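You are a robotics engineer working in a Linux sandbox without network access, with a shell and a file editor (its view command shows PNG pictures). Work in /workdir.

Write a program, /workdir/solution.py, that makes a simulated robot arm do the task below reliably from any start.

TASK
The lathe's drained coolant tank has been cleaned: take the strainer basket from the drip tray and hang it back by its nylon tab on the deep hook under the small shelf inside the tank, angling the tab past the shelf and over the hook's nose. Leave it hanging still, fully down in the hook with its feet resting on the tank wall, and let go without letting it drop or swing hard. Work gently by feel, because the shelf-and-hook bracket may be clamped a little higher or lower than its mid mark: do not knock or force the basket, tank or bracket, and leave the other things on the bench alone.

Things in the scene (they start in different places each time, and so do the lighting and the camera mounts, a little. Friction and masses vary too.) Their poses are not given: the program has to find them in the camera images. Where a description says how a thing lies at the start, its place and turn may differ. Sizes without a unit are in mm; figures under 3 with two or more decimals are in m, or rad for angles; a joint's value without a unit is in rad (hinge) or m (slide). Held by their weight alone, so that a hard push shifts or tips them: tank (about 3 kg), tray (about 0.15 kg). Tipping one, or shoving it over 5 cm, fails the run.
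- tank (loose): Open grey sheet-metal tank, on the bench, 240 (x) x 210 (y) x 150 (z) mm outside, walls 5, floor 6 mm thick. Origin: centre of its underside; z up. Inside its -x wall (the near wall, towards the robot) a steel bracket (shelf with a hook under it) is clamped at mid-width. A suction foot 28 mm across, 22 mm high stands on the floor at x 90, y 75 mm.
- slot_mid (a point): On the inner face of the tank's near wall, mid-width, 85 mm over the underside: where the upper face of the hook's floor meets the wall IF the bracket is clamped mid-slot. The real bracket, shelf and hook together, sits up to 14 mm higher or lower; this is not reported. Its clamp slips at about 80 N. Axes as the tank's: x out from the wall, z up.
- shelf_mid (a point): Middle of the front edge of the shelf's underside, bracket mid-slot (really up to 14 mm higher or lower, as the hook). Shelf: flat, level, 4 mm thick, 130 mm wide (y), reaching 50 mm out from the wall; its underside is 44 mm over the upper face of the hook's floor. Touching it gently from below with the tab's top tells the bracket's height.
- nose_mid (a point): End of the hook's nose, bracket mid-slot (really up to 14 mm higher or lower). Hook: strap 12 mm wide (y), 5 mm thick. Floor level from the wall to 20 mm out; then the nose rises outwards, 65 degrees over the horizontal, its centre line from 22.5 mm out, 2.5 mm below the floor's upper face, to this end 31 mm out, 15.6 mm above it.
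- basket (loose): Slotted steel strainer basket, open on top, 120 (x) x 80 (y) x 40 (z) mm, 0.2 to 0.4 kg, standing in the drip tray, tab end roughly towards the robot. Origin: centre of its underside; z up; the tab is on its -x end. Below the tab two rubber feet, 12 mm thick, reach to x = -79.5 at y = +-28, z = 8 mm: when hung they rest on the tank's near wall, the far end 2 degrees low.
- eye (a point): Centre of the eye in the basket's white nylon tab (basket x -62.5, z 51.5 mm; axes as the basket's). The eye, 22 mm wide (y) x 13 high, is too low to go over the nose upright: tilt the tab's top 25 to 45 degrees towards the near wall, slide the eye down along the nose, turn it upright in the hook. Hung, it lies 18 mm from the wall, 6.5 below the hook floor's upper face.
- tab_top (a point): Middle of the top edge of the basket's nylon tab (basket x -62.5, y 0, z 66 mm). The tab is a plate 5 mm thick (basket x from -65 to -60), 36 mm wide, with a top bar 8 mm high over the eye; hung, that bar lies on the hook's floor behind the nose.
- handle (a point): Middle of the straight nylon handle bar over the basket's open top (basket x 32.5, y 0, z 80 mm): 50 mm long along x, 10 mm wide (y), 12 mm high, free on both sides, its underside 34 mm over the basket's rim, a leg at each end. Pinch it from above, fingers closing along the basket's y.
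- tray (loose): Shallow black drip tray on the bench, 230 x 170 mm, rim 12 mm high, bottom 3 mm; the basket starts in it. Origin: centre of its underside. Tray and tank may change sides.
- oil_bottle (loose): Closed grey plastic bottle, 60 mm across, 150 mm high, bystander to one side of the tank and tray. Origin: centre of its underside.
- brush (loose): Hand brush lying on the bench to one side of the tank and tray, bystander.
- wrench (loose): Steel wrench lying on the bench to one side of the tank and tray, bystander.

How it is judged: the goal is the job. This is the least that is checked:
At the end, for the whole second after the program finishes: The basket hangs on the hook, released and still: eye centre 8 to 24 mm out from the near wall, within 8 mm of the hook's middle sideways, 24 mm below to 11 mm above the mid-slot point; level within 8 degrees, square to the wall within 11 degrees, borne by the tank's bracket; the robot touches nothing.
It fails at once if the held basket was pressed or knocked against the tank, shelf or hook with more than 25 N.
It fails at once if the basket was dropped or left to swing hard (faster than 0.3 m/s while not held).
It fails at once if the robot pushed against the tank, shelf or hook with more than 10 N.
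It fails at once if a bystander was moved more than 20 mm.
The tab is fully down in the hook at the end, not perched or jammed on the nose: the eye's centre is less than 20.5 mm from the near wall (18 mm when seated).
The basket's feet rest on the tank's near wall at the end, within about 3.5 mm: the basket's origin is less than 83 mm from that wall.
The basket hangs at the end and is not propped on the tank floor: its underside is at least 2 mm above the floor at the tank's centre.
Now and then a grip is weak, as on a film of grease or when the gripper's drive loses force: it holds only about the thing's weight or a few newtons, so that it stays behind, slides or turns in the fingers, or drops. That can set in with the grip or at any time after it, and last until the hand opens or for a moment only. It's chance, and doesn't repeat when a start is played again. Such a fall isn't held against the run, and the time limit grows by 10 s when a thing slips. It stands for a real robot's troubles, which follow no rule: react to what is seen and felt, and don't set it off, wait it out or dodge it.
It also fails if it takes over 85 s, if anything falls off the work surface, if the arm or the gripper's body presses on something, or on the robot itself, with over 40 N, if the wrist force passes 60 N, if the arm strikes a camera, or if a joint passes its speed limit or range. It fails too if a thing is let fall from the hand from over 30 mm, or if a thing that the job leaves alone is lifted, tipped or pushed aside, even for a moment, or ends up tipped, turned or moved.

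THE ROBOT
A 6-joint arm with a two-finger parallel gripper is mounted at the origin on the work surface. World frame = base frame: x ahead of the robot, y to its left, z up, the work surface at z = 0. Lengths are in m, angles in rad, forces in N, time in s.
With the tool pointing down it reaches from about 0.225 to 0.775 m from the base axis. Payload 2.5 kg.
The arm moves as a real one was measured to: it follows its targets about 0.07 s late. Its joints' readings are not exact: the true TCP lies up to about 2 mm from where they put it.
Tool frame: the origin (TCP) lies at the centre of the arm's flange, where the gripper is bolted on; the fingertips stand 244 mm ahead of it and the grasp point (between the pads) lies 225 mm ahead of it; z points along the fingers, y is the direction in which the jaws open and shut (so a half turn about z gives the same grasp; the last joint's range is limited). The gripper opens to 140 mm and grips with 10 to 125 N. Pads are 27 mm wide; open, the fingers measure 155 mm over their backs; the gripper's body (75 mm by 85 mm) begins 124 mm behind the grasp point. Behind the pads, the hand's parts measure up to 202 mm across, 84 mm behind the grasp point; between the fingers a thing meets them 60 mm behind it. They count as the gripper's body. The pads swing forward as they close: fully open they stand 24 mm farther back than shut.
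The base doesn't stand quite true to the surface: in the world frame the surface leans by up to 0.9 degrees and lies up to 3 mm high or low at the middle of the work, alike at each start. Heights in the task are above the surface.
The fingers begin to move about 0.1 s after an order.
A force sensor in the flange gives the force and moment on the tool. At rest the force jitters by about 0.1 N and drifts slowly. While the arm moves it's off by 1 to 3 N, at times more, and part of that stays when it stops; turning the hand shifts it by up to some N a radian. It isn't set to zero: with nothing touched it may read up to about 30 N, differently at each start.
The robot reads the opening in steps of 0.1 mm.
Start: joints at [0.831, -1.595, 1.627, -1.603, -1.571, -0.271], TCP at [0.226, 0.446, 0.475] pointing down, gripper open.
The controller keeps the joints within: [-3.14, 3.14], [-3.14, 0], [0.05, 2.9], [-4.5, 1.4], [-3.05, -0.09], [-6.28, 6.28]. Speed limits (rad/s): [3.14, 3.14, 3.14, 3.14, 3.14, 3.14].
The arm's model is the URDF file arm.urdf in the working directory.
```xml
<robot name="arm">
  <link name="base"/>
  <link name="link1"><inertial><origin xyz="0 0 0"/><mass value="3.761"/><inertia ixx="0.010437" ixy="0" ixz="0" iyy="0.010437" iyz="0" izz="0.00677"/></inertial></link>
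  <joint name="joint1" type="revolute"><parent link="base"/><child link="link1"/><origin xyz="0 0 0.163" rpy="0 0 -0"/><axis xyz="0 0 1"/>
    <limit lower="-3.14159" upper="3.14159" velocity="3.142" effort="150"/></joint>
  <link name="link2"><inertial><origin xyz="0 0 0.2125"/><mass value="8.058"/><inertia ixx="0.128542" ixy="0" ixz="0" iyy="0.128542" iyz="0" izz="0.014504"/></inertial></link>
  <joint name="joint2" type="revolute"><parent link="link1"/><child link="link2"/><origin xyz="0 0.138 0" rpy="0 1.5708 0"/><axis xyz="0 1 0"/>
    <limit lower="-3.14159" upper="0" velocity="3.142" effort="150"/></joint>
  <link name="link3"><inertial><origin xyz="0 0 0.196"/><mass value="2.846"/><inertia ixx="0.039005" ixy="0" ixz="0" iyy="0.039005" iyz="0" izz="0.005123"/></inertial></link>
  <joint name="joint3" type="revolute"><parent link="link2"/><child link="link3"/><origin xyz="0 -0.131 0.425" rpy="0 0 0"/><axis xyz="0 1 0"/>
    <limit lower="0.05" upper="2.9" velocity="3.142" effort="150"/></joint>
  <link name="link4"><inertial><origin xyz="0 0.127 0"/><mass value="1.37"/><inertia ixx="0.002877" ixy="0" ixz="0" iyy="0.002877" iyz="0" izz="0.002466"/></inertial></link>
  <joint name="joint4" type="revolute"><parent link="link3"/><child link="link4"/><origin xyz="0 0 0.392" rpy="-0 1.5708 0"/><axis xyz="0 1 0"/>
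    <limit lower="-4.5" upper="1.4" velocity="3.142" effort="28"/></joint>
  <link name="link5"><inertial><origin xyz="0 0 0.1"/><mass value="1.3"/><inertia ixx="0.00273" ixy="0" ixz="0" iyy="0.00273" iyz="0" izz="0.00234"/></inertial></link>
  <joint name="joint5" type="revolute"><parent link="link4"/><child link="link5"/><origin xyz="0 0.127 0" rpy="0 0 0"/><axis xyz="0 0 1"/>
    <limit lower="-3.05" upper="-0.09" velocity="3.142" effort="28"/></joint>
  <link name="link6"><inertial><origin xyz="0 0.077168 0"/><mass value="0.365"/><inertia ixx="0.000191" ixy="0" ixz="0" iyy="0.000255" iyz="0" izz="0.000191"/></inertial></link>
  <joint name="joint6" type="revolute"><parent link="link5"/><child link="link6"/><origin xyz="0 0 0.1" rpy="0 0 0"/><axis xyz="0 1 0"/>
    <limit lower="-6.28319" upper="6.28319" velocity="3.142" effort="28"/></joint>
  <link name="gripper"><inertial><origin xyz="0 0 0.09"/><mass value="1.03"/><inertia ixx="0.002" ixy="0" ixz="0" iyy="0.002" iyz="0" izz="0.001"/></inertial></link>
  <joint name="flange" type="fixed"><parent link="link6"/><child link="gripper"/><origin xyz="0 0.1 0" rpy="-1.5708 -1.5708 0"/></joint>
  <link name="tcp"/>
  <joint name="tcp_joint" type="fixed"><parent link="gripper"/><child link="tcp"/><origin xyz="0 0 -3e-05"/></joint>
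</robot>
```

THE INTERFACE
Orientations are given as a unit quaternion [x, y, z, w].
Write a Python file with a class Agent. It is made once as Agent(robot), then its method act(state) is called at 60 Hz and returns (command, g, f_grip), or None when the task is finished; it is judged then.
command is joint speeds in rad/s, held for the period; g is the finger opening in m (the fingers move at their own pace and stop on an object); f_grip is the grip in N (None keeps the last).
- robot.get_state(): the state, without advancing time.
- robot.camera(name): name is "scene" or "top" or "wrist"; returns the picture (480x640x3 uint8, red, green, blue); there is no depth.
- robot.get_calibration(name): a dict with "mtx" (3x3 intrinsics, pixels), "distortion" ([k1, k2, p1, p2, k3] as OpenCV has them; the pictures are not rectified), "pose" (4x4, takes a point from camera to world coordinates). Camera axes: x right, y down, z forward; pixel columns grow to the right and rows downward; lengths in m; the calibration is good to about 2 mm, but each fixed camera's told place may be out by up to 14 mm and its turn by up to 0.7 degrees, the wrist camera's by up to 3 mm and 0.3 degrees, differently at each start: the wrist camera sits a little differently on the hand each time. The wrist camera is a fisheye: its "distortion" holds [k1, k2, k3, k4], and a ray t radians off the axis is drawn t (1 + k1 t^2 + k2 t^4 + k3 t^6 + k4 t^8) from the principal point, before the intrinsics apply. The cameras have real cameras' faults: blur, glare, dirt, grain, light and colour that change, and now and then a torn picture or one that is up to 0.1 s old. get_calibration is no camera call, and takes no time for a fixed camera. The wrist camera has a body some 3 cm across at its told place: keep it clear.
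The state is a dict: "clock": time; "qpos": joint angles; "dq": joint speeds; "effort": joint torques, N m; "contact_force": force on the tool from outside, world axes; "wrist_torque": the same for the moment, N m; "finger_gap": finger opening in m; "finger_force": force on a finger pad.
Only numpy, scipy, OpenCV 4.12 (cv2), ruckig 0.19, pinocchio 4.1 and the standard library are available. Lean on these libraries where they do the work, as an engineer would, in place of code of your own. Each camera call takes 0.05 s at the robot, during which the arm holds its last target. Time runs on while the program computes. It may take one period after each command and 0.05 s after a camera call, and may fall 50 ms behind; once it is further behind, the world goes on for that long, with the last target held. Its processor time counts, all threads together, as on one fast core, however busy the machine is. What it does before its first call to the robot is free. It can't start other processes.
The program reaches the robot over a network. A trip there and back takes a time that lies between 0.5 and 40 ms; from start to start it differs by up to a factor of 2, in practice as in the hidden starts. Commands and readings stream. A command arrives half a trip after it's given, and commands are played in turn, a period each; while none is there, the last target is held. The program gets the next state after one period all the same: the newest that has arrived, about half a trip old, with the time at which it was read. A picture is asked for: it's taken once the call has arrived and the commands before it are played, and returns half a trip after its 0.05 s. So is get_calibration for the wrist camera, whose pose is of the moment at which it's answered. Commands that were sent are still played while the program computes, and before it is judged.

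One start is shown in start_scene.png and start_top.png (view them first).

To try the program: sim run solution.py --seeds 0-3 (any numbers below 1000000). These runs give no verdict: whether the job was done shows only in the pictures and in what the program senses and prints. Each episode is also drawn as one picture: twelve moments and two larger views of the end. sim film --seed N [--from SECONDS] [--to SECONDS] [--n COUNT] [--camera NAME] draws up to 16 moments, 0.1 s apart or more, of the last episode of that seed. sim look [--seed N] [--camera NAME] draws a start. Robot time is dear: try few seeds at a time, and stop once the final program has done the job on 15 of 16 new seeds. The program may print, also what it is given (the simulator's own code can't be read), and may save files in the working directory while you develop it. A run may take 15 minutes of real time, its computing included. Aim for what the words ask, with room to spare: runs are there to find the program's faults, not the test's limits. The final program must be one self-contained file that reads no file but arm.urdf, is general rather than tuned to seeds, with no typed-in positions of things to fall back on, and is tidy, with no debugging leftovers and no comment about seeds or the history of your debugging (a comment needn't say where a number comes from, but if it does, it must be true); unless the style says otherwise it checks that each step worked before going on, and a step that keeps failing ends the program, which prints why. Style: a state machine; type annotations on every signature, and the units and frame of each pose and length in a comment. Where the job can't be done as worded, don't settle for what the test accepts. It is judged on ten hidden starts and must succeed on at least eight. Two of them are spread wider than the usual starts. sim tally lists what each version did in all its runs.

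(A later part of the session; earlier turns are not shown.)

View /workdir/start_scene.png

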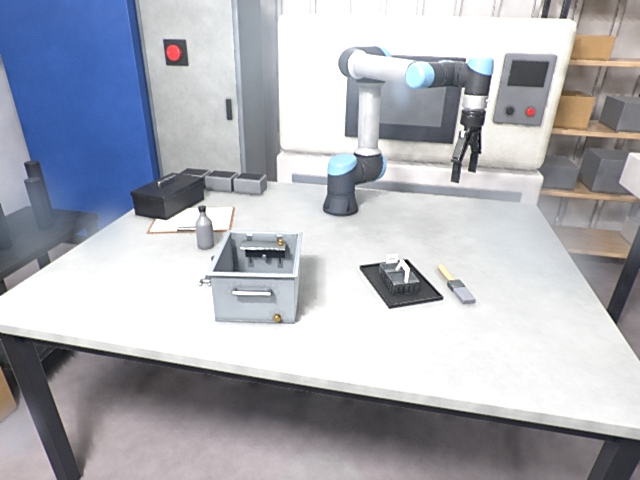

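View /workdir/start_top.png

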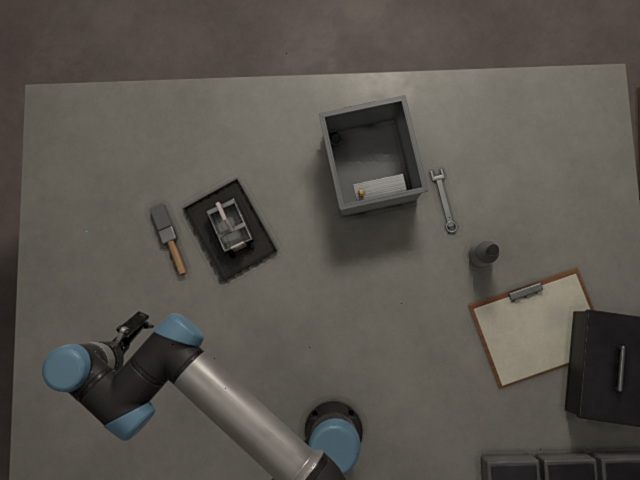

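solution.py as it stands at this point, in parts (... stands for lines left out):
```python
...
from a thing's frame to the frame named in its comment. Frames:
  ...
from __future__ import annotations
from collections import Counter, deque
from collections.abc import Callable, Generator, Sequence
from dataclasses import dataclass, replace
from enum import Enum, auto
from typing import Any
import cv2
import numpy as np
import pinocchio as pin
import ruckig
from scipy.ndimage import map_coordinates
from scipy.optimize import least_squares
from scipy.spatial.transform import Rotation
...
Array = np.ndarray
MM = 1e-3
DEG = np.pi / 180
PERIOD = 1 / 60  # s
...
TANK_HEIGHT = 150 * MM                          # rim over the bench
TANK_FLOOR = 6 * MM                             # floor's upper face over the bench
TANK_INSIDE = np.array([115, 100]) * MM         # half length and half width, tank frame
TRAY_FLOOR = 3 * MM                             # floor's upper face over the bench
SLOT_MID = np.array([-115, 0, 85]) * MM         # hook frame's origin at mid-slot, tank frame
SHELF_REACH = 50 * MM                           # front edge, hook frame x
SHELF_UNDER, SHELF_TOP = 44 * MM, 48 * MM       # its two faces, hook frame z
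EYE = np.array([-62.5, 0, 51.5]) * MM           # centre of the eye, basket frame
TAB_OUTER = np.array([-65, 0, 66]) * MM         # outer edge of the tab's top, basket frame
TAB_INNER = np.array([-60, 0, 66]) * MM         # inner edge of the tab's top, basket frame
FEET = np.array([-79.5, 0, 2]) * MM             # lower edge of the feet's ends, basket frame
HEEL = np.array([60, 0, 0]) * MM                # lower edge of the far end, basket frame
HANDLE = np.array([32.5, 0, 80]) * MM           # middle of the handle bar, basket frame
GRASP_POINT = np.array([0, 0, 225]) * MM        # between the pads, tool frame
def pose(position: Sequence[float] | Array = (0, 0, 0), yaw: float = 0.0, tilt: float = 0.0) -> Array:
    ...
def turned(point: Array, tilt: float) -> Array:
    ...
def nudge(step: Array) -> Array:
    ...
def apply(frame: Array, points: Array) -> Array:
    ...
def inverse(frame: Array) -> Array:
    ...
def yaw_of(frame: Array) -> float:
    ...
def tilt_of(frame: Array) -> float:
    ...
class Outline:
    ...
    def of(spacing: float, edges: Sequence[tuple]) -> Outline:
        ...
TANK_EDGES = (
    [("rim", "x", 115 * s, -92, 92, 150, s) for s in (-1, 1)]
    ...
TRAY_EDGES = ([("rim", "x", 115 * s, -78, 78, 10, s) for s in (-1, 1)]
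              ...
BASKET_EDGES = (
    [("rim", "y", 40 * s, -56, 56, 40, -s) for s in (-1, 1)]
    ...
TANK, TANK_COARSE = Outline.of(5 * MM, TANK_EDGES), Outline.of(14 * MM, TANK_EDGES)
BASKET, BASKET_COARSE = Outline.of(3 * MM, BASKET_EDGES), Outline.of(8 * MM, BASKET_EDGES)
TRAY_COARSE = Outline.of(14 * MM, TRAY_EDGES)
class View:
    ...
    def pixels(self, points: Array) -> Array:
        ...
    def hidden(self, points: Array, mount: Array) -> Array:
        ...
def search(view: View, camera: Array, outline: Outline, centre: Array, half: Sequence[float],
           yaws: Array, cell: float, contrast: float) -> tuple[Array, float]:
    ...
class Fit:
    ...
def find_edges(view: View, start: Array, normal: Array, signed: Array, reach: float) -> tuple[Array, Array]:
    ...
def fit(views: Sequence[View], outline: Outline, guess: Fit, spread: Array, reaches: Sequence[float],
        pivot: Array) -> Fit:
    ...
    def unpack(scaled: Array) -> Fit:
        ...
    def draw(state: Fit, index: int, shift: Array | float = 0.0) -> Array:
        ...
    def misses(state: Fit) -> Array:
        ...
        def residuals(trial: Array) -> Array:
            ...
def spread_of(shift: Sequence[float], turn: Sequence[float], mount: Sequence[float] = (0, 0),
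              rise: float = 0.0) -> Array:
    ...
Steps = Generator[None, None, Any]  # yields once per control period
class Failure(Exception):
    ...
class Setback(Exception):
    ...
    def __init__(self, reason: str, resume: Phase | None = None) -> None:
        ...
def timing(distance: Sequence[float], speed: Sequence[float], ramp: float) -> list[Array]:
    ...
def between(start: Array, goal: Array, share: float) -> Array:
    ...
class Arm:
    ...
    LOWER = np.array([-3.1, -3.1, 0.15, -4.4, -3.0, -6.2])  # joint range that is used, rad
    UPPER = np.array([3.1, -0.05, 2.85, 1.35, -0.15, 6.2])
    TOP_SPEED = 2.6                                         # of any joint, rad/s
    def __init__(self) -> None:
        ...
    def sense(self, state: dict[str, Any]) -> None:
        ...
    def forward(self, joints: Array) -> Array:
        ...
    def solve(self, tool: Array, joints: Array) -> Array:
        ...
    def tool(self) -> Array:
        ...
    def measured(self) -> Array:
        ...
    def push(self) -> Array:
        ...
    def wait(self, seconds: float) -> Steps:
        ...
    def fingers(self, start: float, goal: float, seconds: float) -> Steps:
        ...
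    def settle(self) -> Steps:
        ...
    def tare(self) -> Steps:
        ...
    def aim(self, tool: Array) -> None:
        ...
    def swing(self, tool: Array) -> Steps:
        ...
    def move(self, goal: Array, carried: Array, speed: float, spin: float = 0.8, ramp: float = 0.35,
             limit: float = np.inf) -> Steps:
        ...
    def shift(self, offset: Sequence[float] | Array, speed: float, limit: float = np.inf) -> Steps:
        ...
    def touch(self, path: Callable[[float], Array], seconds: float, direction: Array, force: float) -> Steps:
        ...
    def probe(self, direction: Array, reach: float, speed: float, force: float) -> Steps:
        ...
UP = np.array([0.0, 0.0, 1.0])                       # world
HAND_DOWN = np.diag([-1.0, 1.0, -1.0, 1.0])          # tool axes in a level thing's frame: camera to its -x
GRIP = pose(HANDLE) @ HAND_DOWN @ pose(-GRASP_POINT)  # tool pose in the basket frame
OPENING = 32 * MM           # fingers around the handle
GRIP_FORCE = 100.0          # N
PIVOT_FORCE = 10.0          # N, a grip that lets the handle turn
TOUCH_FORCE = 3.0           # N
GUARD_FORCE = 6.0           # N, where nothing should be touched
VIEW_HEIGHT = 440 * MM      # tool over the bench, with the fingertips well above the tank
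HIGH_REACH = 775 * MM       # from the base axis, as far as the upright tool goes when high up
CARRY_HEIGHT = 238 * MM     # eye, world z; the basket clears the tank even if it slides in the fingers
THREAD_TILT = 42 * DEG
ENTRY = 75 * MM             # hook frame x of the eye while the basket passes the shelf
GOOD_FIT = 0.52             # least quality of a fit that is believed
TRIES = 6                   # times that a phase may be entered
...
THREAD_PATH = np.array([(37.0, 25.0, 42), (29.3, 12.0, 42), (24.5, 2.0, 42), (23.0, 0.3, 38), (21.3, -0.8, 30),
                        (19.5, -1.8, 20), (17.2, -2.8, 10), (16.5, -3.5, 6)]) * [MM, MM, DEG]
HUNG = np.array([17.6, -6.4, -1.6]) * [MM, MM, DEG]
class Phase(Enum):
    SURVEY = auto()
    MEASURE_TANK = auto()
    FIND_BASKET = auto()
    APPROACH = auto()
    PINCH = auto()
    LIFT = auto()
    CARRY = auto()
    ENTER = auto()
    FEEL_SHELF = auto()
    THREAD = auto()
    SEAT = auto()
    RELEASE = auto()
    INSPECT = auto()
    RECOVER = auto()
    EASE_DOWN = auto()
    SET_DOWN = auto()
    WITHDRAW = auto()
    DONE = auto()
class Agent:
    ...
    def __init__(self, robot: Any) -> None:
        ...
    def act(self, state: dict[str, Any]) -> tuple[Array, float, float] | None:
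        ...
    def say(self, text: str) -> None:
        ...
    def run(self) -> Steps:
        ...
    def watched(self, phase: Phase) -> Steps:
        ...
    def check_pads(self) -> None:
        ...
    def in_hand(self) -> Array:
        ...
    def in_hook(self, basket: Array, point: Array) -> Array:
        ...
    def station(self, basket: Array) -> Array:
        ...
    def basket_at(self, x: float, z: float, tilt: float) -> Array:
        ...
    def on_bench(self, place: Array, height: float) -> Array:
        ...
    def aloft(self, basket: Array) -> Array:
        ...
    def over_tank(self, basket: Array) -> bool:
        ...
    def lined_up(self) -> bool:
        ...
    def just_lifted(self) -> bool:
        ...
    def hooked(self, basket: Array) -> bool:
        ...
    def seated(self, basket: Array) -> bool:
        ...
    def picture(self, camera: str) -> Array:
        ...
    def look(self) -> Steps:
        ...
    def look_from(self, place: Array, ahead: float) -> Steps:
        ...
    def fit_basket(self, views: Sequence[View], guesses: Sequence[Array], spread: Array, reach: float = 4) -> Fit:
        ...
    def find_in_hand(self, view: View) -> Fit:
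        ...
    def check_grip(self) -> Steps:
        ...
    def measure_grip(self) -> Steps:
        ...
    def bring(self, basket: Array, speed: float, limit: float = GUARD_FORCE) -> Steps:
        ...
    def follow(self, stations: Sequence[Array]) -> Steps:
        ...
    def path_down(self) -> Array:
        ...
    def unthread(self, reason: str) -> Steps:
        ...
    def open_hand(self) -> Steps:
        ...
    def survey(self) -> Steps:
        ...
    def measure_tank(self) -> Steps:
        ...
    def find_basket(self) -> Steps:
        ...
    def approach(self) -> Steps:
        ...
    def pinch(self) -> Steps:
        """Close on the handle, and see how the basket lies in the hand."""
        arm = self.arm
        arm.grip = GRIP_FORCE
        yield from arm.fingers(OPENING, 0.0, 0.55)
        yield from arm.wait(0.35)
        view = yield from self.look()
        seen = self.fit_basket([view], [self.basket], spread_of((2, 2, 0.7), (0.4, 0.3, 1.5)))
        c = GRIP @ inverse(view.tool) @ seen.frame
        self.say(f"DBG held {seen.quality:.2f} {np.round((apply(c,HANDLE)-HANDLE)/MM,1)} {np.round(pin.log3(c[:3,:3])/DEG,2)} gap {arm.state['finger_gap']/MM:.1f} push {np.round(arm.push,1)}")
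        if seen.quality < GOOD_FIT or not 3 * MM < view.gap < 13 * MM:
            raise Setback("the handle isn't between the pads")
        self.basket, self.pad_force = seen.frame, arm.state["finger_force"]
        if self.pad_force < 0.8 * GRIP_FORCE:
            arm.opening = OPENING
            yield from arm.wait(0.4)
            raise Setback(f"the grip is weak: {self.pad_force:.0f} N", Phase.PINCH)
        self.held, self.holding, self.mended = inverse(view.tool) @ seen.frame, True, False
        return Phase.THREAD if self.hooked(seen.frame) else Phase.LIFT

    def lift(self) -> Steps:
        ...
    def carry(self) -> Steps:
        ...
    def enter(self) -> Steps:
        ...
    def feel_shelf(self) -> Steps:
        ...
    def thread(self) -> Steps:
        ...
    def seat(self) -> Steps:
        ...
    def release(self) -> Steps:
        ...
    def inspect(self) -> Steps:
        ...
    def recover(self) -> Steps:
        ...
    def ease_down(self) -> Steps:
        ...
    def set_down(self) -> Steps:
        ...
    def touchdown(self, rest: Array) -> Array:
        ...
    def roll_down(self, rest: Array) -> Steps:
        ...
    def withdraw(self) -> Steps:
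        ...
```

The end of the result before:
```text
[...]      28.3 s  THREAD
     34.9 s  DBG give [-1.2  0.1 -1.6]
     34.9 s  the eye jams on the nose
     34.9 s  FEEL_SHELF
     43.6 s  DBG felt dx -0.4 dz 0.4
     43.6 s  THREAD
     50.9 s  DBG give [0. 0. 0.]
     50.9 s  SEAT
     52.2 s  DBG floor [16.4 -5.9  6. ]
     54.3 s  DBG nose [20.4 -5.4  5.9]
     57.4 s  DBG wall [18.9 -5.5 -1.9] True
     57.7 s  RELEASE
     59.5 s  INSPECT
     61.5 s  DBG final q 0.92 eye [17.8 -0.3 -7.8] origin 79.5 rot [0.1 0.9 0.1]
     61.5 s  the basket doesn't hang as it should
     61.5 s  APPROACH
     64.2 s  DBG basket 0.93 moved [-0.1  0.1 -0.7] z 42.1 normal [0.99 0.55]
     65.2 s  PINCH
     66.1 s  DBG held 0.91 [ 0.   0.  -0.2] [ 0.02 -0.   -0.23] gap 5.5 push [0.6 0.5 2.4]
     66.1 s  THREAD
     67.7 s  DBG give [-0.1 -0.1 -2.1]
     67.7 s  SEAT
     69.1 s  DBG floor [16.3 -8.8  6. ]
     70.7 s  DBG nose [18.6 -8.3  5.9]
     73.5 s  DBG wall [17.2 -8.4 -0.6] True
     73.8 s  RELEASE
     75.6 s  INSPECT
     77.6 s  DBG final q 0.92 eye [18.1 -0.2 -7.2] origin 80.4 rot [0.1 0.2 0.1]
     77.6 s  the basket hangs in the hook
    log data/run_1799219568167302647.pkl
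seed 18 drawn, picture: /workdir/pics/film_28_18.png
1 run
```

```bash
cd /workdir; cp solution.py dev/solution_dbg.py; python - <<'E'
s=open('solution.py').read()
s=''.join(l for l in s.splitlines(True) if 'DBG' not in l and 'c = GRIP @ inverse(view.tool)' not in l)
open('solution.py','w').write(s)
E
sed -n '/-- motion/,$p' solution.py | head -330
```

```bash
cd /workdir; sed -n '/-- motion/,$p' solution.py | tail -n +331; awk 'length>120{print FILENAME": "FNR}' solution.py
```

```text
# ---------------------------------------------------------------------------------------- motion

Steps = Generator[None, None, Any]  # yields once per control period


class Failure(Exception):
    """The job can't go on; the message says why."""


class Setback(Exception):
    """A step didn't work, and the message says how. `resume` names the phase to go on with, if known."""

    def __init__(self, reason: str, resume: Phase | None = None) -> None:
        super().__init__(reason)
        self.resume = resume


def timing(distance: Sequence[float], speed: Sequence[float], ramp: float) -> list[Array]:
    """Smooth rest-to-rest travel over `distance` on all axes together, one entry per period.
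    `speed` limits each axis (its units per s) and takes about `ramp` s to reach."""
    axes = len(distance)
    goal, trajectory = ruckig.InputParameter(axes), ruckig.Trajectory(axes)
    goal.current_position, goal.target_position = [0.0] * axes, list(distance)
    goal.max_velocity = list(speed)
    goal.max_acceleration = [1.5 * v / ramp for v in speed]
    goal.max_jerk = [5 * v / ramp ** 2 for v in speed]
    goal.synchronization = ruckig.Synchronization.Phase
    ruckig.Ruckig(axes).calculate(goal, trajectory)
    times = np.linspace(0, trajectory.duration, int(trajectory.duration / PERIOD) + 2)[1:]
    return [np.array(trajectory.at_time(t)[0]) for t in times]


def between(start: Array, goal: Array, share: float) -> Array:
    """The pose `share` of the way from `start` to `goal`, its origin on a straight line."""
    result = np.eye(4)
    result[:3, :3] = start[:3, :3] @ pin.exp3(share * pin.log3(start[:3, :3].T @ goal[:3, :3]))
    result[:3, 3] = start[:3, 3] + share * (goal[:3, 3] - start[:3, 3])
    return result


class Arm:
    """The arm's targets, its senses, and the moves made of them."""

    LOWER = np.array([-3.1, -3.1, 0.15, -4.4, -3.0, -6.2])  # joint range that is used, rad
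    UPPER = np.array([3.1, -0.05, 2.85, 1.35, -0.15, 6.2])
    TOP_SPEED = 2.6                                         # of any joint, rad/s

    def __init__(self) -> None:
        self.model = pin.buildModelFromUrdf("arm.urdf")
        self.data = self.model.createData()
        self.tcp = self.model.getFrameId("tcp")
        self.state: dict[str, Any] = {}
        self.target = np.zeros(6)                       # joint target, rad
        self.opening = 140 * MM                         # finger target, m
        self.grip = 40.0                                # N
        self.forces: deque[Array] = deque(maxlen=10)    # latest readings, world axes, N
        self.zero = np.zeros(3)                         # reading with nothing touched, world axes, N
        self.still = 0.0                                # time for which the target has stood, s

    def sense(self, state: dict[str, Any]) -> None:
        """Take in the newest state."""
        if not self.state:
            self.target = np.array(state["qpos"], float)
        self.state = state
        self.forces.append(np.array(state["contact_force"], float))

    def forward(self, joints: Array) -> Array:
        """Tool pose in the world for joint angles (rad)."""
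        pin.framesForwardKinematics(self.model, self.data, np.asarray(joints, float))
        return self.data.oMf[self.tcp].homogeneous

    def solve(self, tool: Array, joints: Array) -> Array:
        """Joint angles (rad), near `joints`, for a tool pose in the world."""
        joints = joints.copy()
        for _ in range(50):
            error = pin.log6(inverse(self.forward(joints)) @ tool).vector
            if np.abs(error).max() < 1e-7:
                return joints
            step = np.linalg.solve(pin.computeFrameJacobian(self.model, self.data, joints, self.tcp), error)
            joints = np.clip(joints + step * min(1.0, 0.3 / np.abs(step).max()), self.LOWER, self.UPPER)
        raise Failure(f"the tool can't reach {np.round(tool[:3, 3], 3)} m")

    @property
    def tool(self) -> Array:
        """Tool pose in the world, as commanded."""
        return self.forward(self.target)

    @property
    def measured(self) -> Array:
        """Tool pose in the world, by the joints' readings."""
        return self.forward(self.state["qpos"])

    @property
    def push(self) -> Array:
        """Force on the tool since the last `tare`, world axes, N."""
        return np.mean(list(self.forces)[-3:], axis=0) - self.zero

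    def wait(self, seconds: float) -> Steps:
        """Hold still."""
        for _ in range(round(seconds / PERIOD)):
            yield

    def fingers(self, start: float, goal: float, seconds: float) -> Steps:
        """Take the finger target from `start` to `goal` (m) in `seconds`."""
        for opening in np.linspace(start, goal, round(seconds / PERIOD)):
            self.opening = float(opening)
            yield

    def settle(self) -> Steps:
        """Hold still until the arm has come to rest."""
        yield
        while self.still < 0.31:
            yield

    def tare(self) -> Steps:
        """Come to rest and take the force that is read there as zero."""
        yield from self.settle()
        self.zero = np.mean(self.forces, axis=0)

    def aim(self, tool: Array) -> None:
        """Make a nearby tool pose (world) the target of this period."""
        self.target = self.solve(tool, self.target)

    def swing(self, tool: Array) -> Steps:
        """Go to a downward tool pose (world) in joint space, with the elbow up; for free air only."""
        heading = np.arctan2(tool[1, 3], tool[0, 3]) - 0.25
        roll = heading - np.pi - yaw_of(tool @ pose(yaw=np.pi))
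        start = self.target
        goal = self.solve(tool, np.array([heading, -1.4, 1.6, -1.77, -np.pi / 2, roll]))
        for travel in timing(goal - start, [1.2, 1.0, 1.0, 1.2, 1.2, 2.4], 0.4):
            self.target = start + travel
            yield

    def move(self, goal: Array, carried: Array, speed: float, spin: float = 0.8, ramp: float = 0.35,
             limit: float = np.inf) -> Steps:
        """Take the frame `carried` (a pose in the tool frame) straight to `goal` (world), at up to
        `speed` m/s and `spin` rad/s. Backs off and raises a Setback if the force passes `limit` N."""
        start, to_tool = self.tool @ carried, inverse(carried)
        self.solve(goal @ to_tool, self.target)
        length = np.linalg.norm(goal[:3, 3] - start[:3, 3])
        angle = np.linalg.norm(pin.log3(start[:3, :3].T @ goal[:3, :3]))
        trail: deque[Array] = deque([self.target], maxlen=20)
        for (share,) in timing([1.0], [1 / max(length / speed, angle / spin, 0.02)], ramp):
            if np.linalg.norm(self.push) > limit:
                force = np.round(self.push, 1)
                while trail:
                    self.target = trail.pop()
                    yield
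                raise Setback(f"a force of {force} N stopped the move")
            self.aim(between(start, goal, share) @ to_tool)
            trail.append(self.target)
            yield

    def shift(self, offset: Sequence[float] | Array, speed: float, limit: float = np.inf) -> Steps:
        """Move the tool by `offset` (world, m) at up to `speed` m/s; `limit` (N) as in `move`."""
        yield from self.move(pose(offset) @ self.tool, np.eye(4), speed, ramp=0.2, limit=limit)

    def touch(self, path: Callable[[float], Array], seconds: float, direction: Array, force: float) -> Steps:
        """Follow `path` (share 0..1 -> tool pose in the world) in `seconds`, until something pushes back
        against `direction` (world) with `force` N. Returns whether something did; if so, the
        tool has gone back to where the push began."""
        onset = self.tool
        count = round(seconds / PERIOD)
        for tick in range(1, count + 10):
            resistance = -self.push @ direction
            if resistance < force / 2:
                onset = self.measured
            if resistance > force or np.linalg.norm(self.push) > 2.5 * force:
                yield from self.move(onset, np.eye(4), 0.02, ramp=0.05)
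                return True
            self.aim(path(min(1.0, tick / count)))
            yield
        return False

    def probe(self, direction: Array, reach: float, speed: float, force: float) -> Steps:
        """`touch` along a straight line: up to `reach` m in `direction` (world) at `speed` m/s."""
        start = self.tool
        return (yield from self.touch(lambda share: pose(direction * reach * share) @ start,
                                      reach / speed, direction, force))


# --------------------------------------------------------------------------------------- the job

UP = np.array([0.0, 0.0, 1.0])                       # world
HAND_DOWN = np.diag([-1.0, 1.0, -1.0, 1.0])          # tool axes in a level thing's frame: camera to its -x
GRIP = pose(HANDLE) @ HAND_DOWN @ pose(-GRASP_POINT)  # tool pose in the basket frame
OPENING = 32 * MM           # fingers around the handle
GRIP_FORCE = 100.0          # N
PIVOT_FORCE = 10.0          # N, a grip that lets the handle turn
TOUCH_FORCE = 3.0           # N
GUARD_FORCE = 6.0           # N, where nothing should be touched
VIEW_HEIGHT = 440 * MM      # tool over the bench, with the fingertips well above the tank
HIGH_REACH = 775 * MM       # from the base axis, as far as the upright tool goes when high up
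CARRY_HEIGHT = 238 * MM     # eye, world z; the basket clears the tank even if it slides in the fingers
THREAD_TILT = 42 * DEG
ENTRY = 75 * MM             # hook frame x of the eye while the basket passes the shelf
GOOD_FIT = 0.52             # least quality of a fit that is believed
TRIES = 6                   # times that a phase may be entered

# The eye's way onto the hook, in the middle of the free room. Rows: hook frame x, z (m), tilt (rad).
THREAD_PATH = np.array([(37.0, 25.0, 42), (29.3, 12.0, 42), (24.5, 2.0, 42), (23.0, 0.3, 38), (21.3, -0.8, 30),
                        (19.5, -1.8, 20), (17.2, -2.8, 10), (16.5, -3.5, 6)]) * [MM, MM, DEG]
HUNG = np.array([17.6, -6.4, -1.6]) * [MM, MM, DEG]


class Phase(Enum):
    SURVEY = auto()
    MEASURE_TANK = auto()
    FIND_BASKET = auto()
    APPROACH = auto()
    PINCH = auto()
    LIFT = auto()
    CARRY = auto()
    ENTER = auto()
    FEEL_SHELF = auto()
    THREAD = auto()
    SEAT = auto()
    RELEASE = auto()
    INSPECT = auto()
    RECOVER = auto()
    EASE_DOWN = auto()
    SET_DOWN = auto()
    WITHDRAW = auto()
    DONE = auto()


class Agent:
    """State machine: each phase is a generator that runs over many periods and returns the next phase."""

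    def __init__(self, robot: Any) -> None:
        self.robot = robot
        self.arm = Arm()
        self.lens: dict[str, Array] = {}    # the wrist camera's calibration
        self.mount = np.eye(4)              # wrist camera in the tool frame
        self.tank = np.eye(4)               # tank in the world
        self.tray = np.eye(4)               # tray in the world
        self.seen_hook = np.eye(4)          # hook frame in the world, by the camera alone
        self.hook = np.eye(4)               # hook frame in the world, as best known
        self.felt = False                   # whether `hook` has been corrected by touch
        self.basket = np.eye(4)             # basket in the world, where last seen or left out of the hand
        self.held = inverse(GRIP)           # basket in the tool frame
        self.holding = False
        self.pad_force = 0.0                # on a finger pad when `held` was measured, N
        self.mended = False                 # whether this grip has been carried on with after a slip
        self.drift = np.zeros(3)            # change of the force reading with tilt, world axes, N/rad
        self.steps = self.run()

    def act(self, state: dict[str, Any]) -> tuple[Array, float, float] | None:
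        """One control period: joint speeds (rad/s), finger opening (m) and grip (N), or None at the end."""
        self.arm.sense(state)
        before = self.arm.target
        try:
            next(self.steps)
        except StopIteration:
            return None
        speeds = (self.arm.target - before) / PERIOD
        speeds /= max(1.0, np.abs(speeds).max() / Arm.TOP_SPEED)
        self.arm.target = before + speeds * PERIOD
        self.arm.still = 0.0 if speeds.any() else self.arm.still + PERIOD
        return speeds, self.arm.opening, self.arm.grip

    def say(self, text: str) -> None:
        print(f"{self.arm.state['clock']:5.1f} s  {text}")

    def run(self) -> Steps:
        """Go from phase to phase until the job is done or can't be done."""
        phase, trouble = Phase.SURVEY, "none"
        entered: Counter[Phase] = Counter()
        try:
            while phase is not Phase.DONE:
                entered[phase] += 1
                if entered[phase] > TRIES:
                    raise Failure(f"tried {TRIES} times; last trouble: {trouble}")
                self.say(phase.name)
                try:
                    phase = yield from self.watched(phase)
                except Setback as setback:
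                    trouble = str(setback)
                    self.say(trouble)
                    phase = setback.resume or (Phase.RECOVER if self.holding else Phase.WITHDRAW)
        except Failure as failure:
            self.say(f"giving up in {phase.name}: {failure}")

    def watched(self, phase: Phase) -> Steps:
        """Run a phase, and break it off if the basket drops or the grip gives way."""
        steps = getattr(self, phase.name.lower())()
        needs_firm = phase in (Phase.LIFT, Phase.ENTER, Phase.FEEL_SHELF, Phase.THREAD, Phase.SEAT)
        while True:
            gap, force = self.arm.state["finger_gap"], self.arm.state["finger_force"]
            if self.holding and (gap < 2.5 * MM or force < 0.3):
                self.basket, self.holding, self.felt = self.in_hand(), False, False
                raise Setback("the basket has left the fingers")
            if needs_firm:
                self.check_pads()
            try:
                next(steps)
            except StopIteration as end:
                return end.value
            yield

    def check_pads(self) -> None:
        """Raise a Setback if the pads' force has fallen, as it does when the handle slides or the drive fades."""
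        force = self.arm.state["finger_force"]
        if force < 0.965 * self.pad_force:
            raise Setback(f"the force on the pads has fallen to {force:.0f} N")

    # Where things are.

    def in_hand(self) -> Array:
        """Pose of the held basket in the world."""
        return self.arm.tool @ self.held

    def in_hook(self, basket: Array, point: Array) -> Array:
        """A point (basket frame, m) in the hook frame, for the basket's pose in the world."""
        return apply(inverse(self.hook) @ basket, point)

    def station(self, basket: Array) -> Array:
        """The eye's x and z in the hook frame (m) and the tilt (rad), for the basket's pose in the world."""
        return np.append(self.in_hook(basket, EYE)[[0, 2]], tilt_of(inverse(self.hook) @ basket))

    def basket_at(self, x: float, z: float, tilt: float) -> Array:
        """World pose of the basket with its eye at (x, 0, z) in the hook frame (m), tilted by `tilt` (rad)."""
        return self.hook @ pose([x, 0, z], tilt=tilt) @ pose(-EYE)

    def on_bench(self, place: Array, height: float) -> Array:
        """World pose `height` m over the bench and parallel to it, placed and headed as `place` (world)."""
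        local = inverse(self.tank) @ place
        return self.tank @ pose([*local[:2, 3], height], yaw_of(local))

    def aloft(self, basket: Array) -> Array:
```

```text
        """World pose at carrying height above `basket` (world). It is level, unless the hand has to lean
        towards the base to reach there."""
        eye = pose([*apply(basket, EYE)[:2], CARRY_HEIGHT], yaw_of(basket))
        tool = eye @ pose(-EYE) @ inverse(self.held)
        beyond = np.linalg.norm(tool[:2, 3]) - HIGH_REACH
        return eye @ pose(tilt=float(np.clip(beyond / GRASP_POINT[2], 0, 25 * DEG))) @ pose(-EYE)

    def over_tank(self, basket: Array) -> bool:
        """Whether the basket (world pose) is in or above the tank."""
        return bool((np.abs(apply(inverse(self.tank), basket[:3, 3])[:2]) < TANK_INSIDE).all())

    def lined_up(self) -> bool:
        """Whether the held basket is in or above the tank, near its middle and headed for the hook."""
        local = inverse(self.hook) @ self.in_hand()
        return self.over_tank(self.in_hand()) and abs(local[1, 3]) < 20 * MM and abs(yaw_of(local)) < 10 * DEG

    def just_lifted(self) -> bool:
        """Whether the held basket is still close to where it was taken."""
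        return bool(np.linalg.norm(apply(self.in_hand(), HANDLE) - apply(self.basket, HANDLE)) < 22 * MM)

    def hooked(self, basket: Array) -> bool:
        """Whether the hook goes through the eye of the basket (world pose)."""
        x, y, z = self.in_hook(basket, EYE)
        return bool(abs(y) < 10 * MM and -13 * MM < z < 15 * MM and 0 < x < 29 * MM + 0.47 * max(z, 0))

    def seated(self, basket: Array) -> bool:
        """Whether the basket (world pose) is fully down in the hook with its feet on the wall."""
        local = inverse(self.hook) @ basket
        x, y, z = apply(local, EYE)
        return bool(self.hooked(basket) and x < 20 * MM and abs(y) < 6 * MM and z < -2.5 * MM
                    and local[0, 3] < 82.3 * MM and np.linalg.norm(pin.log3(local[:3, :3])) < 6 * DEG)

    # Seeing.

    def picture(self, camera: str) -> Array:
        """The green channel, averaged over two pictures against grain."""
        return np.mean([self.robot.camera(camera)[..., 1] for _ in range(2)], axis=0, dtype=np.float32)

    def look(self) -> Steps:
        """Come to rest for longer than a picture can be stale, and return a wrist view."""
        yield from self.arm.settle()
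        return View(self.picture("wrist"), self.lens, self.arm.tool, self.arm.state["finger_gap"], self.hook)

    def look_from(self, place: Array, ahead: float) -> Steps:
        """Take a view from high up, the hand turned as `place` (world pose) and `ahead` m along its x."""
        tool = pose([*place[:2, 3], VIEW_HEIGHT], yaw_of(place)) @ pose([ahead, 0, 0]) @ HAND_DOWN
        tool[:2, 3] *= min(1.0, HIGH_REACH / np.linalg.norm(tool[:2, 3]))
        tip = pose(GRASP_POINT)
        yield from self.arm.move(tool @ tip, tip, 0.45, spin=1.6)
        return (yield from self.look())

    def fit_basket(self, views: Sequence[View], guesses: Sequence[Array], spread: Array, reach: float = 4) -> Fit:
        """The best fit of the basket from its poses `guesses` (world), out by up to `reach` pixels."""
        fits = [fit(views, BASKET, Fit(guess, self.mount, 0.0, 0.0), spread, (reach, 3, 2), HANDLE)
                for guess in guesses]
        return max(fits, key=lambda seen: seen.quality)

    def find_in_hand(self, view: View) -> Fit:
        """Fit the basket between the fingers, however it has turned or slid."""
        gripped = view.tool @ inverse(GRIP)
        guesses = [gripped @ turned(HANDLE, tilt * DEG - tilt_of(gripped)) for tilt in range(-15, 56, 10)]
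        return self.fit_basket([view], [self.in_hand(), *guesses], spread_of((2, 0.5, 8), (0.5, 6, 0.5)), 6)

    def check_grip(self) -> Steps:
        """Raise a Setback if the basket is seen or felt to have moved in the fingers."""
        view = yield from self.look()
        seen = self.fit_basket([view], [self.in_hand()], spread_of((1, 0.3, 1), (0.3, 5, 0.3)), 5)
        if seen.quality < GOOD_FIT:
            seen = self.find_in_hand(view)
        if seen.quality < GOOD_FIT:
            self.say("the basket can't be made out; going by the force on the pads")
        elif np.linalg.norm(apply(seen.frame - self.in_hand(), EYE)) > 4 * MM:
            raise Setback("the basket has moved in the fingers")
        self.check_pads()

    def measure_grip(self) -> Steps:
        """Update `held` after a slip. Returns whether the basket could be made out."""
        view = yield from self.look()
        seen = self.find_in_hand(view)
        if seen.quality > GOOD_FIT:
            self.held = inverse(view.tool) @ seen.frame
        return seen.quality > GOOD_FIT

    # Moving the basket.

    def bring(self, basket: Array, speed: float, limit: float = GUARD_FORCE) -> Steps:
        """Take the basket to a pose in the world, its eye on a straight line at up to `speed` m/s."""
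        yield from self.arm.move(basket @ pose(EYE), self.held @ pose(EYE), speed, spin=0.6, limit=limit)

    def follow(self, stations: Sequence[Array]) -> Steps:
        """Lead the basket through `stations` (see `station`), slowing down and giving way where it
        touches. Returns whether it got through."""
        arm = self.arm
        yield from arm.tare()
        path = np.vstack([self.station(self.in_hand()), *stations])
        legs = np.diff(path, axis=0)
        lasts = np.maximum(np.hypot(legs[:, 0], legs[:, 1]) / (10 * MM), np.abs(legs[:, 2]) / (16 * DEG))
        times = np.append(0, np.cumsum(lasts + PERIOD))
        zero, to_tool = arm.zero, inverse(self.held)
        sideways = inverse(self.basket_at(*path[0])) @ self.in_hand()  # kept as it is, basket frame
        time, rate, give = 0.0, 0.0, np.zeros(3)                       # s along the path; its rate; world, m
        for _ in range(round((times[-1] + 4) / PERIOD)):
            x, z, tilt = (np.interp(time, times, column) for column in path.T)
            arm.zero = zero + self.drift * (tilt - path[0, 2])
            force = np.linalg.norm(arm.push)
            if force > 2 * GUARD_FORCE or np.linalg.norm(give) > 6 * MM:
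                break
            give += arm.push * (1 - TOUCH_FORCE / max(force, TOUCH_FORCE)) * 0.8 * MM * PERIOD
            arm.aim(pose(give) @ self.basket_at(x, z, tilt) @ sideways @ to_tool)
            yield
            if time >= times[-1]:
                return True
            rate = min(rate + 4 * PERIOD, np.clip((7 - force) / 4, 0, 1), 0.15 + 3 * (times[-1] - time))
            time += rate * PERIOD
        return False

    def path_down(self) -> Array:
        """The rest of the threading path, from the height at which the eye is."""
        z = self.station(self.in_hand())[1]
        if z < THREAD_PATH[-3, 1]:
            return THREAD_PATH[-1:]
        here = [np.interp(-z, -THREAD_PATH[:, 1], column) for column in THREAD_PATH.T]
        return np.vstack([here, THREAD_PATH[THREAD_PATH[:, 1] < z]])

    def unthread(self, reason: str) -> Steps:
        """Go back up the threading path and raise a Setback, so as to feel for the shelf anew."""
        yield from self.check_grip()
        z = self.station(self.in_hand())[1]
        if not (yield from self.follow(THREAD_PATH[THREAD_PATH[:, 1] > min(z, THREAD_PATH[1, 1])][::-1])):
            raise Setback(f"{reason}, and the tab is stuck")
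        raise Setback(reason, Phase.FEEL_SHELF)

    def open_hand(self) -> Steps:
        """Let the basket go by degrees."""
        self.basket, self.holding = self.in_hand(), False
        yield from self.arm.fingers(self.arm.state["finger_gap"], 11 * MM, 0.4)
        yield from self.arm.fingers(11 * MM, OPENING, 0.35)

    # The phases of an untroubled run.

    def survey(self) -> Steps:
        """Find tank and tray roughly with the top camera."""
        self.lens = self.robot.get_calibration("wrist")
        self.mount = inverse(self.arm.measured) @ self.lens["pose"]
        self.arm.opening = OPENING
        yield from self.arm.wait(0.1)
        view = View(self.picture("top"), self.robot.get_calibration("top"))
        middle, half = np.array([0.55, 0, 0]), (0.27, 0.48)  # the bench within the arm's reach, world, m
        camera, yaws = view.lens["pose"], np.arange(-60, 61, 3) * DEG
        self.tank, tank_score = search(view, camera, TANK_COARSE, middle, half, yaws, 4 * MM, 0.025)
        self.tray, tray_score = search(view, camera, TRAY_COARSE, middle, half, yaws, 4 * MM, 0.08)
        if min(tank_score, tray_score) < 0.4 or self.over_tank(self.tray):
            raise Setback("the top camera doesn't show both tank and tray", Phase.SURVEY)
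        self.basket = self.tray @ pose(UP * TRAY_FLOOR)
        return Phase.MEASURE_TANK

    def measure_tank(self) -> Steps:
        """Fit the tank and the shelf's height. Turning the hand between views shows how the camera sits."""
        views = []
        for turn in (55 * DEG, 0.0, -55 * DEG):
            yield from self.arm.swing(self.tank @ pose([-20 * MM, 0, VIEW_HEIGHT], turn) @ HAND_DOWN)
            views.append(replace((yield from self.look()), hook=None))
        rough, _ = search(views[1], views[1].tool @ self.mount, TANK_COARSE, self.tank[:3, 3], (0.07, 0.07),
                          yaw_of(self.tank) + np.arange(-9, 10, 1.5) * DEG, 3 * MM, 0.025)
        spread = spread_of((8, 8, 4), (0.7, 0.7, 3), mount=(2, 0.2), rise=10)
        fits = [fit(views, TANK, Fit(rough, self.mount, rise, 0.0), spread, (8, 5, 3, 2, 2),
                    SLOT_MID + [SHELF_REACH, 0, SHELF_TOP]) for rise in (-9 * MM, 0.0, 9 * MM)]
        seen = max(fits, key=lambda each: each.quality)
        if seen.quality < 0.4 or abs(seen.rise) > 20 * MM:
            self.tank = rough
            raise Setback("the tank's edges don't fit", Phase.MEASURE_TANK)
        self.tank, self.mount = seen.frame, seen.mount
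        self.hook = self.seen_hook = self.tank @ pose(SLOT_MID + UP * seen.rise)
        return Phase.FIND_BASKET

    def find_basket(self) -> Steps:
        """Look for the basket where it was last, then in the tank, farther out, and in the tray."""
        for place in (self.basket, self.tank, pose([120 * MM, 0, 0]) @ self.basket, self.tray):
            view = yield from self.look_from(self.tank if self.over_tank(place) else place, 50 * MM)
            rough, score = search(view, view.tool @ self.mount, BASKET_COARSE, self.on_bench(place, TRAY_FLOOR)[:3, 3],
                              (0.15, 0.15), np.arange(-180, 180, 4) * DEG, 2 * MM, 0.08)
            rough = self.on_bench(rough, TANK_FLOOR if self.over_tank(rough) else TRAY_FLOOR)
            seen = self.fit_basket([view], [rough], spread_of((8, 8, 3), (1, 1, 3)))
            if self.over_tank(place) or seen.quality < 0.85:  # it may lean on something, or hang on the hook
                guesses = [rough @ nudge(np.array([0, 0, 8 * MM, roll, pitch, 0]))
                           for roll in (-0.2, 0, 0.2) for pitch in (-0.2, 0, 0.2)]
                if self.over_tank(place):
                    guesses += [self.basket_at(x, z, tilt * DEG) for tilt in (-12, -2, 8)
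                                for x, z, _ in (HUNG, *THREAD_PATH[1:3])]
                askew = self.fit_basket([view], guesses, spread_of((8, 8, 8), (6, 6, 4)), 6)
                seen = askew if askew.quality > seen.quality + 0.05 else seen
            if seen.quality > GOOD_FIT + 0.1:
                self.basket = seen.frame
                return Phase.INSPECT if self.hooked(self.basket) else Phase.APPROACH
        raise Setback("no upright basket is to be seen", Phase.FIND_BASKET)

    def approach(self) -> Steps:
        """Bring the open fingers around the handle, measuring the basket on the way."""
        arm, tip = self.arm, pose(GRASP_POINT)
        lean = 1 if self.basket[2, 2] > np.cos(3 * DEG) else 4  # degrees by which the guess may be out
        above = self.basket @ pose(UP * 35 * MM) @ GRIP @ tip
        views = []
        if apply(arm.tool, GRASP_POINT)[2] > above[2, 3] + 30 * MM:
            high = pose(UP * (VIEW_HEIGHT - GRASP_POINT[2] - above[2, 3])) @ above
            yield from arm.move(high, tip, 0.25, spin=1.6)
            views.append((yield from self.look()))
        yield from arm.tare()
        yield from arm.move(above, tip, 0.07 if self.over_tank(self.basket) else 0.12, limit=GUARD_FORCE)
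        views.append((yield from self.look()))
        seen = self.fit_basket(views, [self.basket], spread_of((4, 4, 3), (lean, lean, 2)), 7)
        if seen.quality < GOOD_FIT:
            raise Setback("the basket isn't where it seemed to be")
        self.basket = seen.frame
        yield from arm.tare()
        yield from arm.move(self.basket @ GRIP, np.eye(4), 0.06, ramp=0.25, limit=GUARD_FORCE)
        return Phase.PINCH

    def pinch(self) -> Steps:
        """Close on the handle, and see how the basket lies in the hand."""
        arm = self.arm
        arm.grip = GRIP_FORCE
        yield from arm.fingers(OPENING, 0.0, 0.55)
        yield from arm.wait(0.35)
        view = yield from self.look()
        seen = self.fit_basket([view], [self.basket], spread_of((2, 2, 0.7), (0.4, 0.3, 1.5)))
        if seen.quality < GOOD_FIT or not 3 * MM < view.gap < 13 * MM:
            raise Setback("the handle isn't between the pads")
        self.basket, self.pad_force = seen.frame, arm.state["finger_force"]
        if self.pad_force < 0.8 * GRIP_FORCE:
            arm.opening = OPENING
            yield from arm.wait(0.4)
            raise Setback(f"the grip is weak: {self.pad_force:.0f} N", Phase.PINCH)
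        self.held, self.holding, self.mended = inverse(view.tool) @ seen.frame, True, False
        return Phase.THREAD if self.hooked(seen.frame) else Phase.LIFT

    def lift(self) -> Steps:
        """Lift a little, clear of shelf and hook if in the tank, and see that the basket comes along."""
        arm = self.arm
        in_tank = self.over_tank(self.in_hand())
        corners = np.array([(x, y, 0) for x in (FEET[0], HEEL[0]) for y in (-40 * MM, 40 * MM)])  # basket frame
        under_shelf = SHELF_REACH + 8 * MM - self.in_hook(self.in_hand(), corners)[:, 0].min()
        if in_tank and under_shelf > 0:
            yield from arm.shift(UP * 2 * MM, 0.02, limit=2 * GUARD_FORCE)
            yield from arm.shift(self.hook[:3, 0] * under_shelf, 0.04, limit=2 * GUARD_FORCE)
        yield from arm.shift(UP * 15 * MM, 0.05, limit=2 * GUARD_FORCE)
        yield from self.check_grip()
        return Phase.ENTER if self.lined_up() else Phase.CARRY

    def carry(self) -> Steps:
        """Take the basket up and over the tank. A slip doesn't stop it over the wall."""
        yield from self.arm.tare()
        yield from self.bring(self.aloft(self.in_hand()), 0.1 if self.over_tank(self.in_hand()) else 0.25, limit=10)
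        yield from self.check_grip()
        yield from self.bring(self.aloft(self.basket_at(ENTRY, 0.0, 0.0)), 0.3, limit=np.inf)
        yield from self.check_grip()
        return Phase.ENTER

    def enter(self) -> Steps:
        """Tilt the basket and bring its tab in front of the shelf and below it."""
        arm = self.arm
        yield from arm.tare()
        x, z, tilt = self.station(self.in_hand())
        if x < ENTRY - 5 * MM:
            yield from self.bring(self.basket_at(ENTRY, z, tilt), 0.05)
        before, low = arm.zero, THREAD_PATH[0, 1]
        yield from self.bring(self.basket_at(ENTRY, np.clip(z, low, 85 * MM), THREAD_TILT), 0.12, limit=10)
        yield from self.check_grip()
        yield from arm.tare()
        if THREAD_TILT - tilt > 20 * DEG:
            self.drift = (arm.zero - before) / (THREAD_TILT - tilt)
        if z > low:
            yield from self.bring(self.basket_at(ENTRY, low, THREAD_TILT), 0.07)
            yield from self.check_grip()
        return Phase.THREAD if self.felt else Phase.FEEL_SHELF

    def feel_shelf(self) -> Steps:
        """Touch the shelf's underside and then its front edge with the tab, and correct `hook` by that."""
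        arm = self.arm
        self.hook, self.felt = self.seen_hook, False
        out, up = self.hook[:3, 0], self.hook[:3, 2]
        inner, outer = apply(pose(tilt=THREAD_TILT), np.array([TAB_INNER, TAB_OUTER]) - EYE)  # from the eye, m
        low, front = SHELF_UNDER - inner[2] - 7 * MM, SHELF_REACH - outer[0] + 6 * MM         # of the eye, m
        yield from arm.tare()
        yield from self.bring(self.basket_at(SHELF_REACH, low, THREAD_TILT), 0.04)
        yield from arm.tare()
        touched = yield from arm.probe(up, 14 * MM, 5 * MM, TOUCH_FORCE)
        higher = self.in_hook(self.in_hand(), TAB_INNER)[2] - SHELF_UNDER
        yield from arm.shift(-up * 4 * MM, 0.03)
        yield from self.bring(self.basket_at(front, low + higher + 3 * MM, THREAD_TILT), 0.04)
        edge = (SHELF_UNDER + SHELF_TOP) / 2 + higher - outer[2]
        yield from self.bring(self.basket_at(front, edge, THREAD_TILT), 0.04)
        yield from self.check_grip()
        farther = np.inf
        if touched:
            yield from arm.tare()
            if (yield from arm.probe(-out, 12 * MM, 5 * MM, TOUCH_FORCE)):
                farther = self.in_hook(self.in_hand(), TAB_OUTER)[0] - SHELF_REACH
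            yield from self.bring(self.basket_at(front + 2 * MM, edge, THREAD_TILT), 0.04)
            yield from self.check_grip()
        yield from self.bring(self.basket_at(front + 2 * MM, low + higher, THREAD_TILT), 0.04)
        if max(abs(higher), abs(farther)) > 5.5 * MM:
            raise Setback("the shelf isn't felt where it was seen", Phase.FEEL_SHELF)
        self.hook, self.felt = self.hook @ pose([farther, 0, higher]), True
        return Phase.THREAD

    def thread(self) -> Steps:
        """Slide the eye down along the nose and turn it nearly upright in the hook."""
        if not self.hooked(self.in_hand()):
            yield from self.arm.tare()
            yield from self.bring(self.basket_at(*THREAD_PATH[0]), 0.05)
            yield from self.check_grip()
        if not (yield from self.follow(self.path_down())):
            yield from self.unthread("the eye jams on the nose")
        return Phase.SEAT

    def seat(self) -> Steps:
        """Feel the hook's floor and the nose's root, then lower the far end until the feet meet the wall."""
        arm = self.arm
        out, up = self.hook[:3, 0], self.hook[:3, 2]
        for direction, part in ((-up, "floor"), (out, "nose")):
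            yield from arm.tare()
            if not (yield from arm.probe(direction, 7 * MM, 3.5 * MM, TOUCH_FORCE)):
                yield from self.unthread(f"the hook's {part} isn't felt")
            yield from arm.shift(-direction * 0.7 * MM, 0.01)
        yield from arm.tare()
        start, to_tool, bar = self.in_hand(), inverse(self.held), EYE + UP * 6.5 * MM
        touched = yield from arm.touch(lambda share: start @ turned(bar, -11 * DEG * share) @ to_tool,
                                       3.0, -up, TOUCH_FORCE)
        yield from self.check_grip()
        dx, dz, tilt = self.station(self.in_hand()) - HUNG
        if not touched or abs(tilt) > 2.5 * DEG or max(abs(dx), abs(dz)) > 4 * MM:
            raise Setback("the feet don't meet the wall where they should", Phase.EASE_DOWN)
        self.hook = self.hook @ pose([dx, 0, dz])
        return Phase.RELEASE

    def release(self) -> Steps:
        """Let go and draw the fingers up off the handle."""
        yield from self.open_hand()
        yield from self.arm.tare()
        yield from self.arm.shift(UP * 45 * MM, 0.06, limit=GUARD_FORCE)
        return Phase.INSPECT

    def inspect(self) -> Steps:
        """See from two sides that the basket hangs as it should; if not, take it again."""
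        yield from self.arm.shift(UP * max(0.0, VIEW_HEIGHT - self.arm.tool[2, 3]), 0.2)
        views = []
        for ahead in (20 * MM, 70 * MM):
            views.append((yield from self.look_from(self.tank, ahead)))
        seen = self.fit_basket(views, [self.basket, self.basket_at(*HUNG)], spread_of((3, 3, 2), (2, 2, 2)))
        local = inverse(self.hook) @ seen.frame
        if seen.quality < GOOD_FIT:
            raise Setback("the basket isn't seen on the hook", Phase.FIND_BASKET)
        self.basket = seen.frame
        if not self.seated(self.basket):
            raise Setback("the basket doesn't hang as it should", Phase.APPROACH)
        self.say("the basket hangs in the hook")
        return Phase.DONE

    # The phases after a setback.

    def recover(self) -> Steps:
        """The basket is still between the fingers, but may have moved. Go on, once in a grip, if the grip
        is firm again and the basket well in it; otherwise get the basket onto a support."""
        seen = yield from self.measure_grip()
        slip = GRIP @ self.held
        self.pad_force = self.arm.state["finger_force"]
        go_on = (seen and not self.mended and self.pad_force > 0.8 * GRIP_FORCE and abs(tilt_of(slip)) < 12 * DEG
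                 and np.linalg.norm(apply(slip, HANDLE) - HANDLE) < 11 * MM)
        self.mended = True
        if self.hooked(self.in_hand()):
            return Phase.THREAD if go_on else Phase.EASE_DOWN
        if not go_on or self.just_lifted():
            return Phase.SET_DOWN
        self.felt = False
        return Phase.ENTER if self.lined_up() else Phase.CARRY

    def ease_down(self) -> Steps:
        """Lead a basket that is already on the hook to its hanging pose, however it turns in the fingers."""
        low = self.station(self.in_hand())[1] < THREAD_PATH[-3, 1]
        hung = HUNG - [0.8 * MM, 0, 0]  # a little short of the nose, whose slope would hold the tab up
        yield from self.follow([hung] if low else [*self.path_down(), hung])
        yield from self.measure_grip()
        if not self.hooked(self.in_hand()):
            raise Setback("the basket has come off the hook", Phase.SET_DOWN)
        if abs(self.station(self.in_hand())[2] - HUNG[2]) > 3 * DEG:
            raise Setback("the basket hasn't settled in the hook", Phase.EASE_DOWN)
        return Phase.RELEASE

    def set_down(self) -> Steps:
        """Stand the basket on the tank's floor, or back where it was taken, so as to grip it anew."""
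        yield from self.arm.tare()
        rest = self.basket
        if not self.just_lifted() or self.hooked(rest):
            if self.over_tank(self.in_hand()):
                rest = self.tank @ pose([42 * MM, 0, TANK_FLOOR])
                _, z, tilt = self.station(self.in_hand())
                low = self.station(self.touchdown(rest))[1] + 15 * MM
                yield from self.bring(self.basket_at(ENTRY, z, tilt), 0.05)
                yield from self.bring(self.basket_at(ENTRY, min(z, low), tilt), 0.1)
            else:
                rest = self.on_bench(self.tray, TRAY_FLOOR) if self.over_tank(rest) else rest
                low = pose(UP * 15 * MM) @ self.touchdown(rest)
                yield from self.bring(pose(UP * max(0.0, (self.in_hand() - low)[2, 3])) @ low, 0.2, limit=10)
                yield from self.bring(low, 0.15, limit=10)
            yield from self.measure_grip()
        yield from self.roll_down(rest)
        yield from self.open_hand()
        return Phase.APPROACH

    def touchdown(self, rest: Array) -> Array:
        """World pose in which the basket, tilted as it is, has its lower end where it lies at `rest`."""
        tilt = tilt_of(self.in_hand()) - tilt_of(rest)
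        return rest @ turned(FEET if tilt > 0 else HEEL, tilt)

    def roll_down(self, rest: Array) -> Steps:
        """Put the basket's lower end down and turn the basket about it until it stands at `rest` (world).
        The hand turns along as far as it has room; beyond that the handle turns between the pads."""
        arm = self.arm
        hover = pose(UP * 3 * MM) @ rest
        yield from arm.tare()
        yield from self.bring(self.touchdown(hover), 0.05, limit=10)
        tilt = tilt_of(self.in_hand()) - tilt_of(rest)
        start, handle = arm.tool, apply(self.in_hand(), HANDLE)
        lean = tilt_of(start @ inverse(GRIP))
        hand_turn = np.clip(lean - tilt, -12 * DEG, 25 * DEG) - lean
        if abs(hand_turn + tilt) > 3 * DEG:
            arm.grip = PIVOT_FORCE
        for (share,) in timing([1.0], [25 * DEG / max(abs(tilt), DEG)], 0.25):
            if np.linalg.norm(arm.push) > 2.5 * GUARD_FORCE:
                break
            basket = hover @ turned(FEET if tilt > 0 else HEEL, tilt * (1 - share))
            turn = nudge(np.append(apply(basket, HANDLE), -rest[:3, 1] * hand_turn * share))
            arm.aim(turn @ pose(-handle) @ start)
            yield
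        yield from arm.tare()
        yield from arm.probe(-UP, 8 * MM, 8 * MM, TOUCH_FORCE)
        self.held = inverse(arm.tool) @ rest

    def withdraw(self) -> Steps:
        """Open the hand and take it straight up, to look for the basket again."""
        self.arm.opening = OPENING
        yield from self.arm.wait(0.3)
        yield from self.arm.tare()
        climb = VIEW_HEIGHT - GRASP_POINT[2] - apply(self.arm.tool, GRASP_POINT)[2]
        yield from self.arm.shift(UP * max(climb, 0.0), 0.12, limit=10)
        return Phase.FIND_BASKET
```

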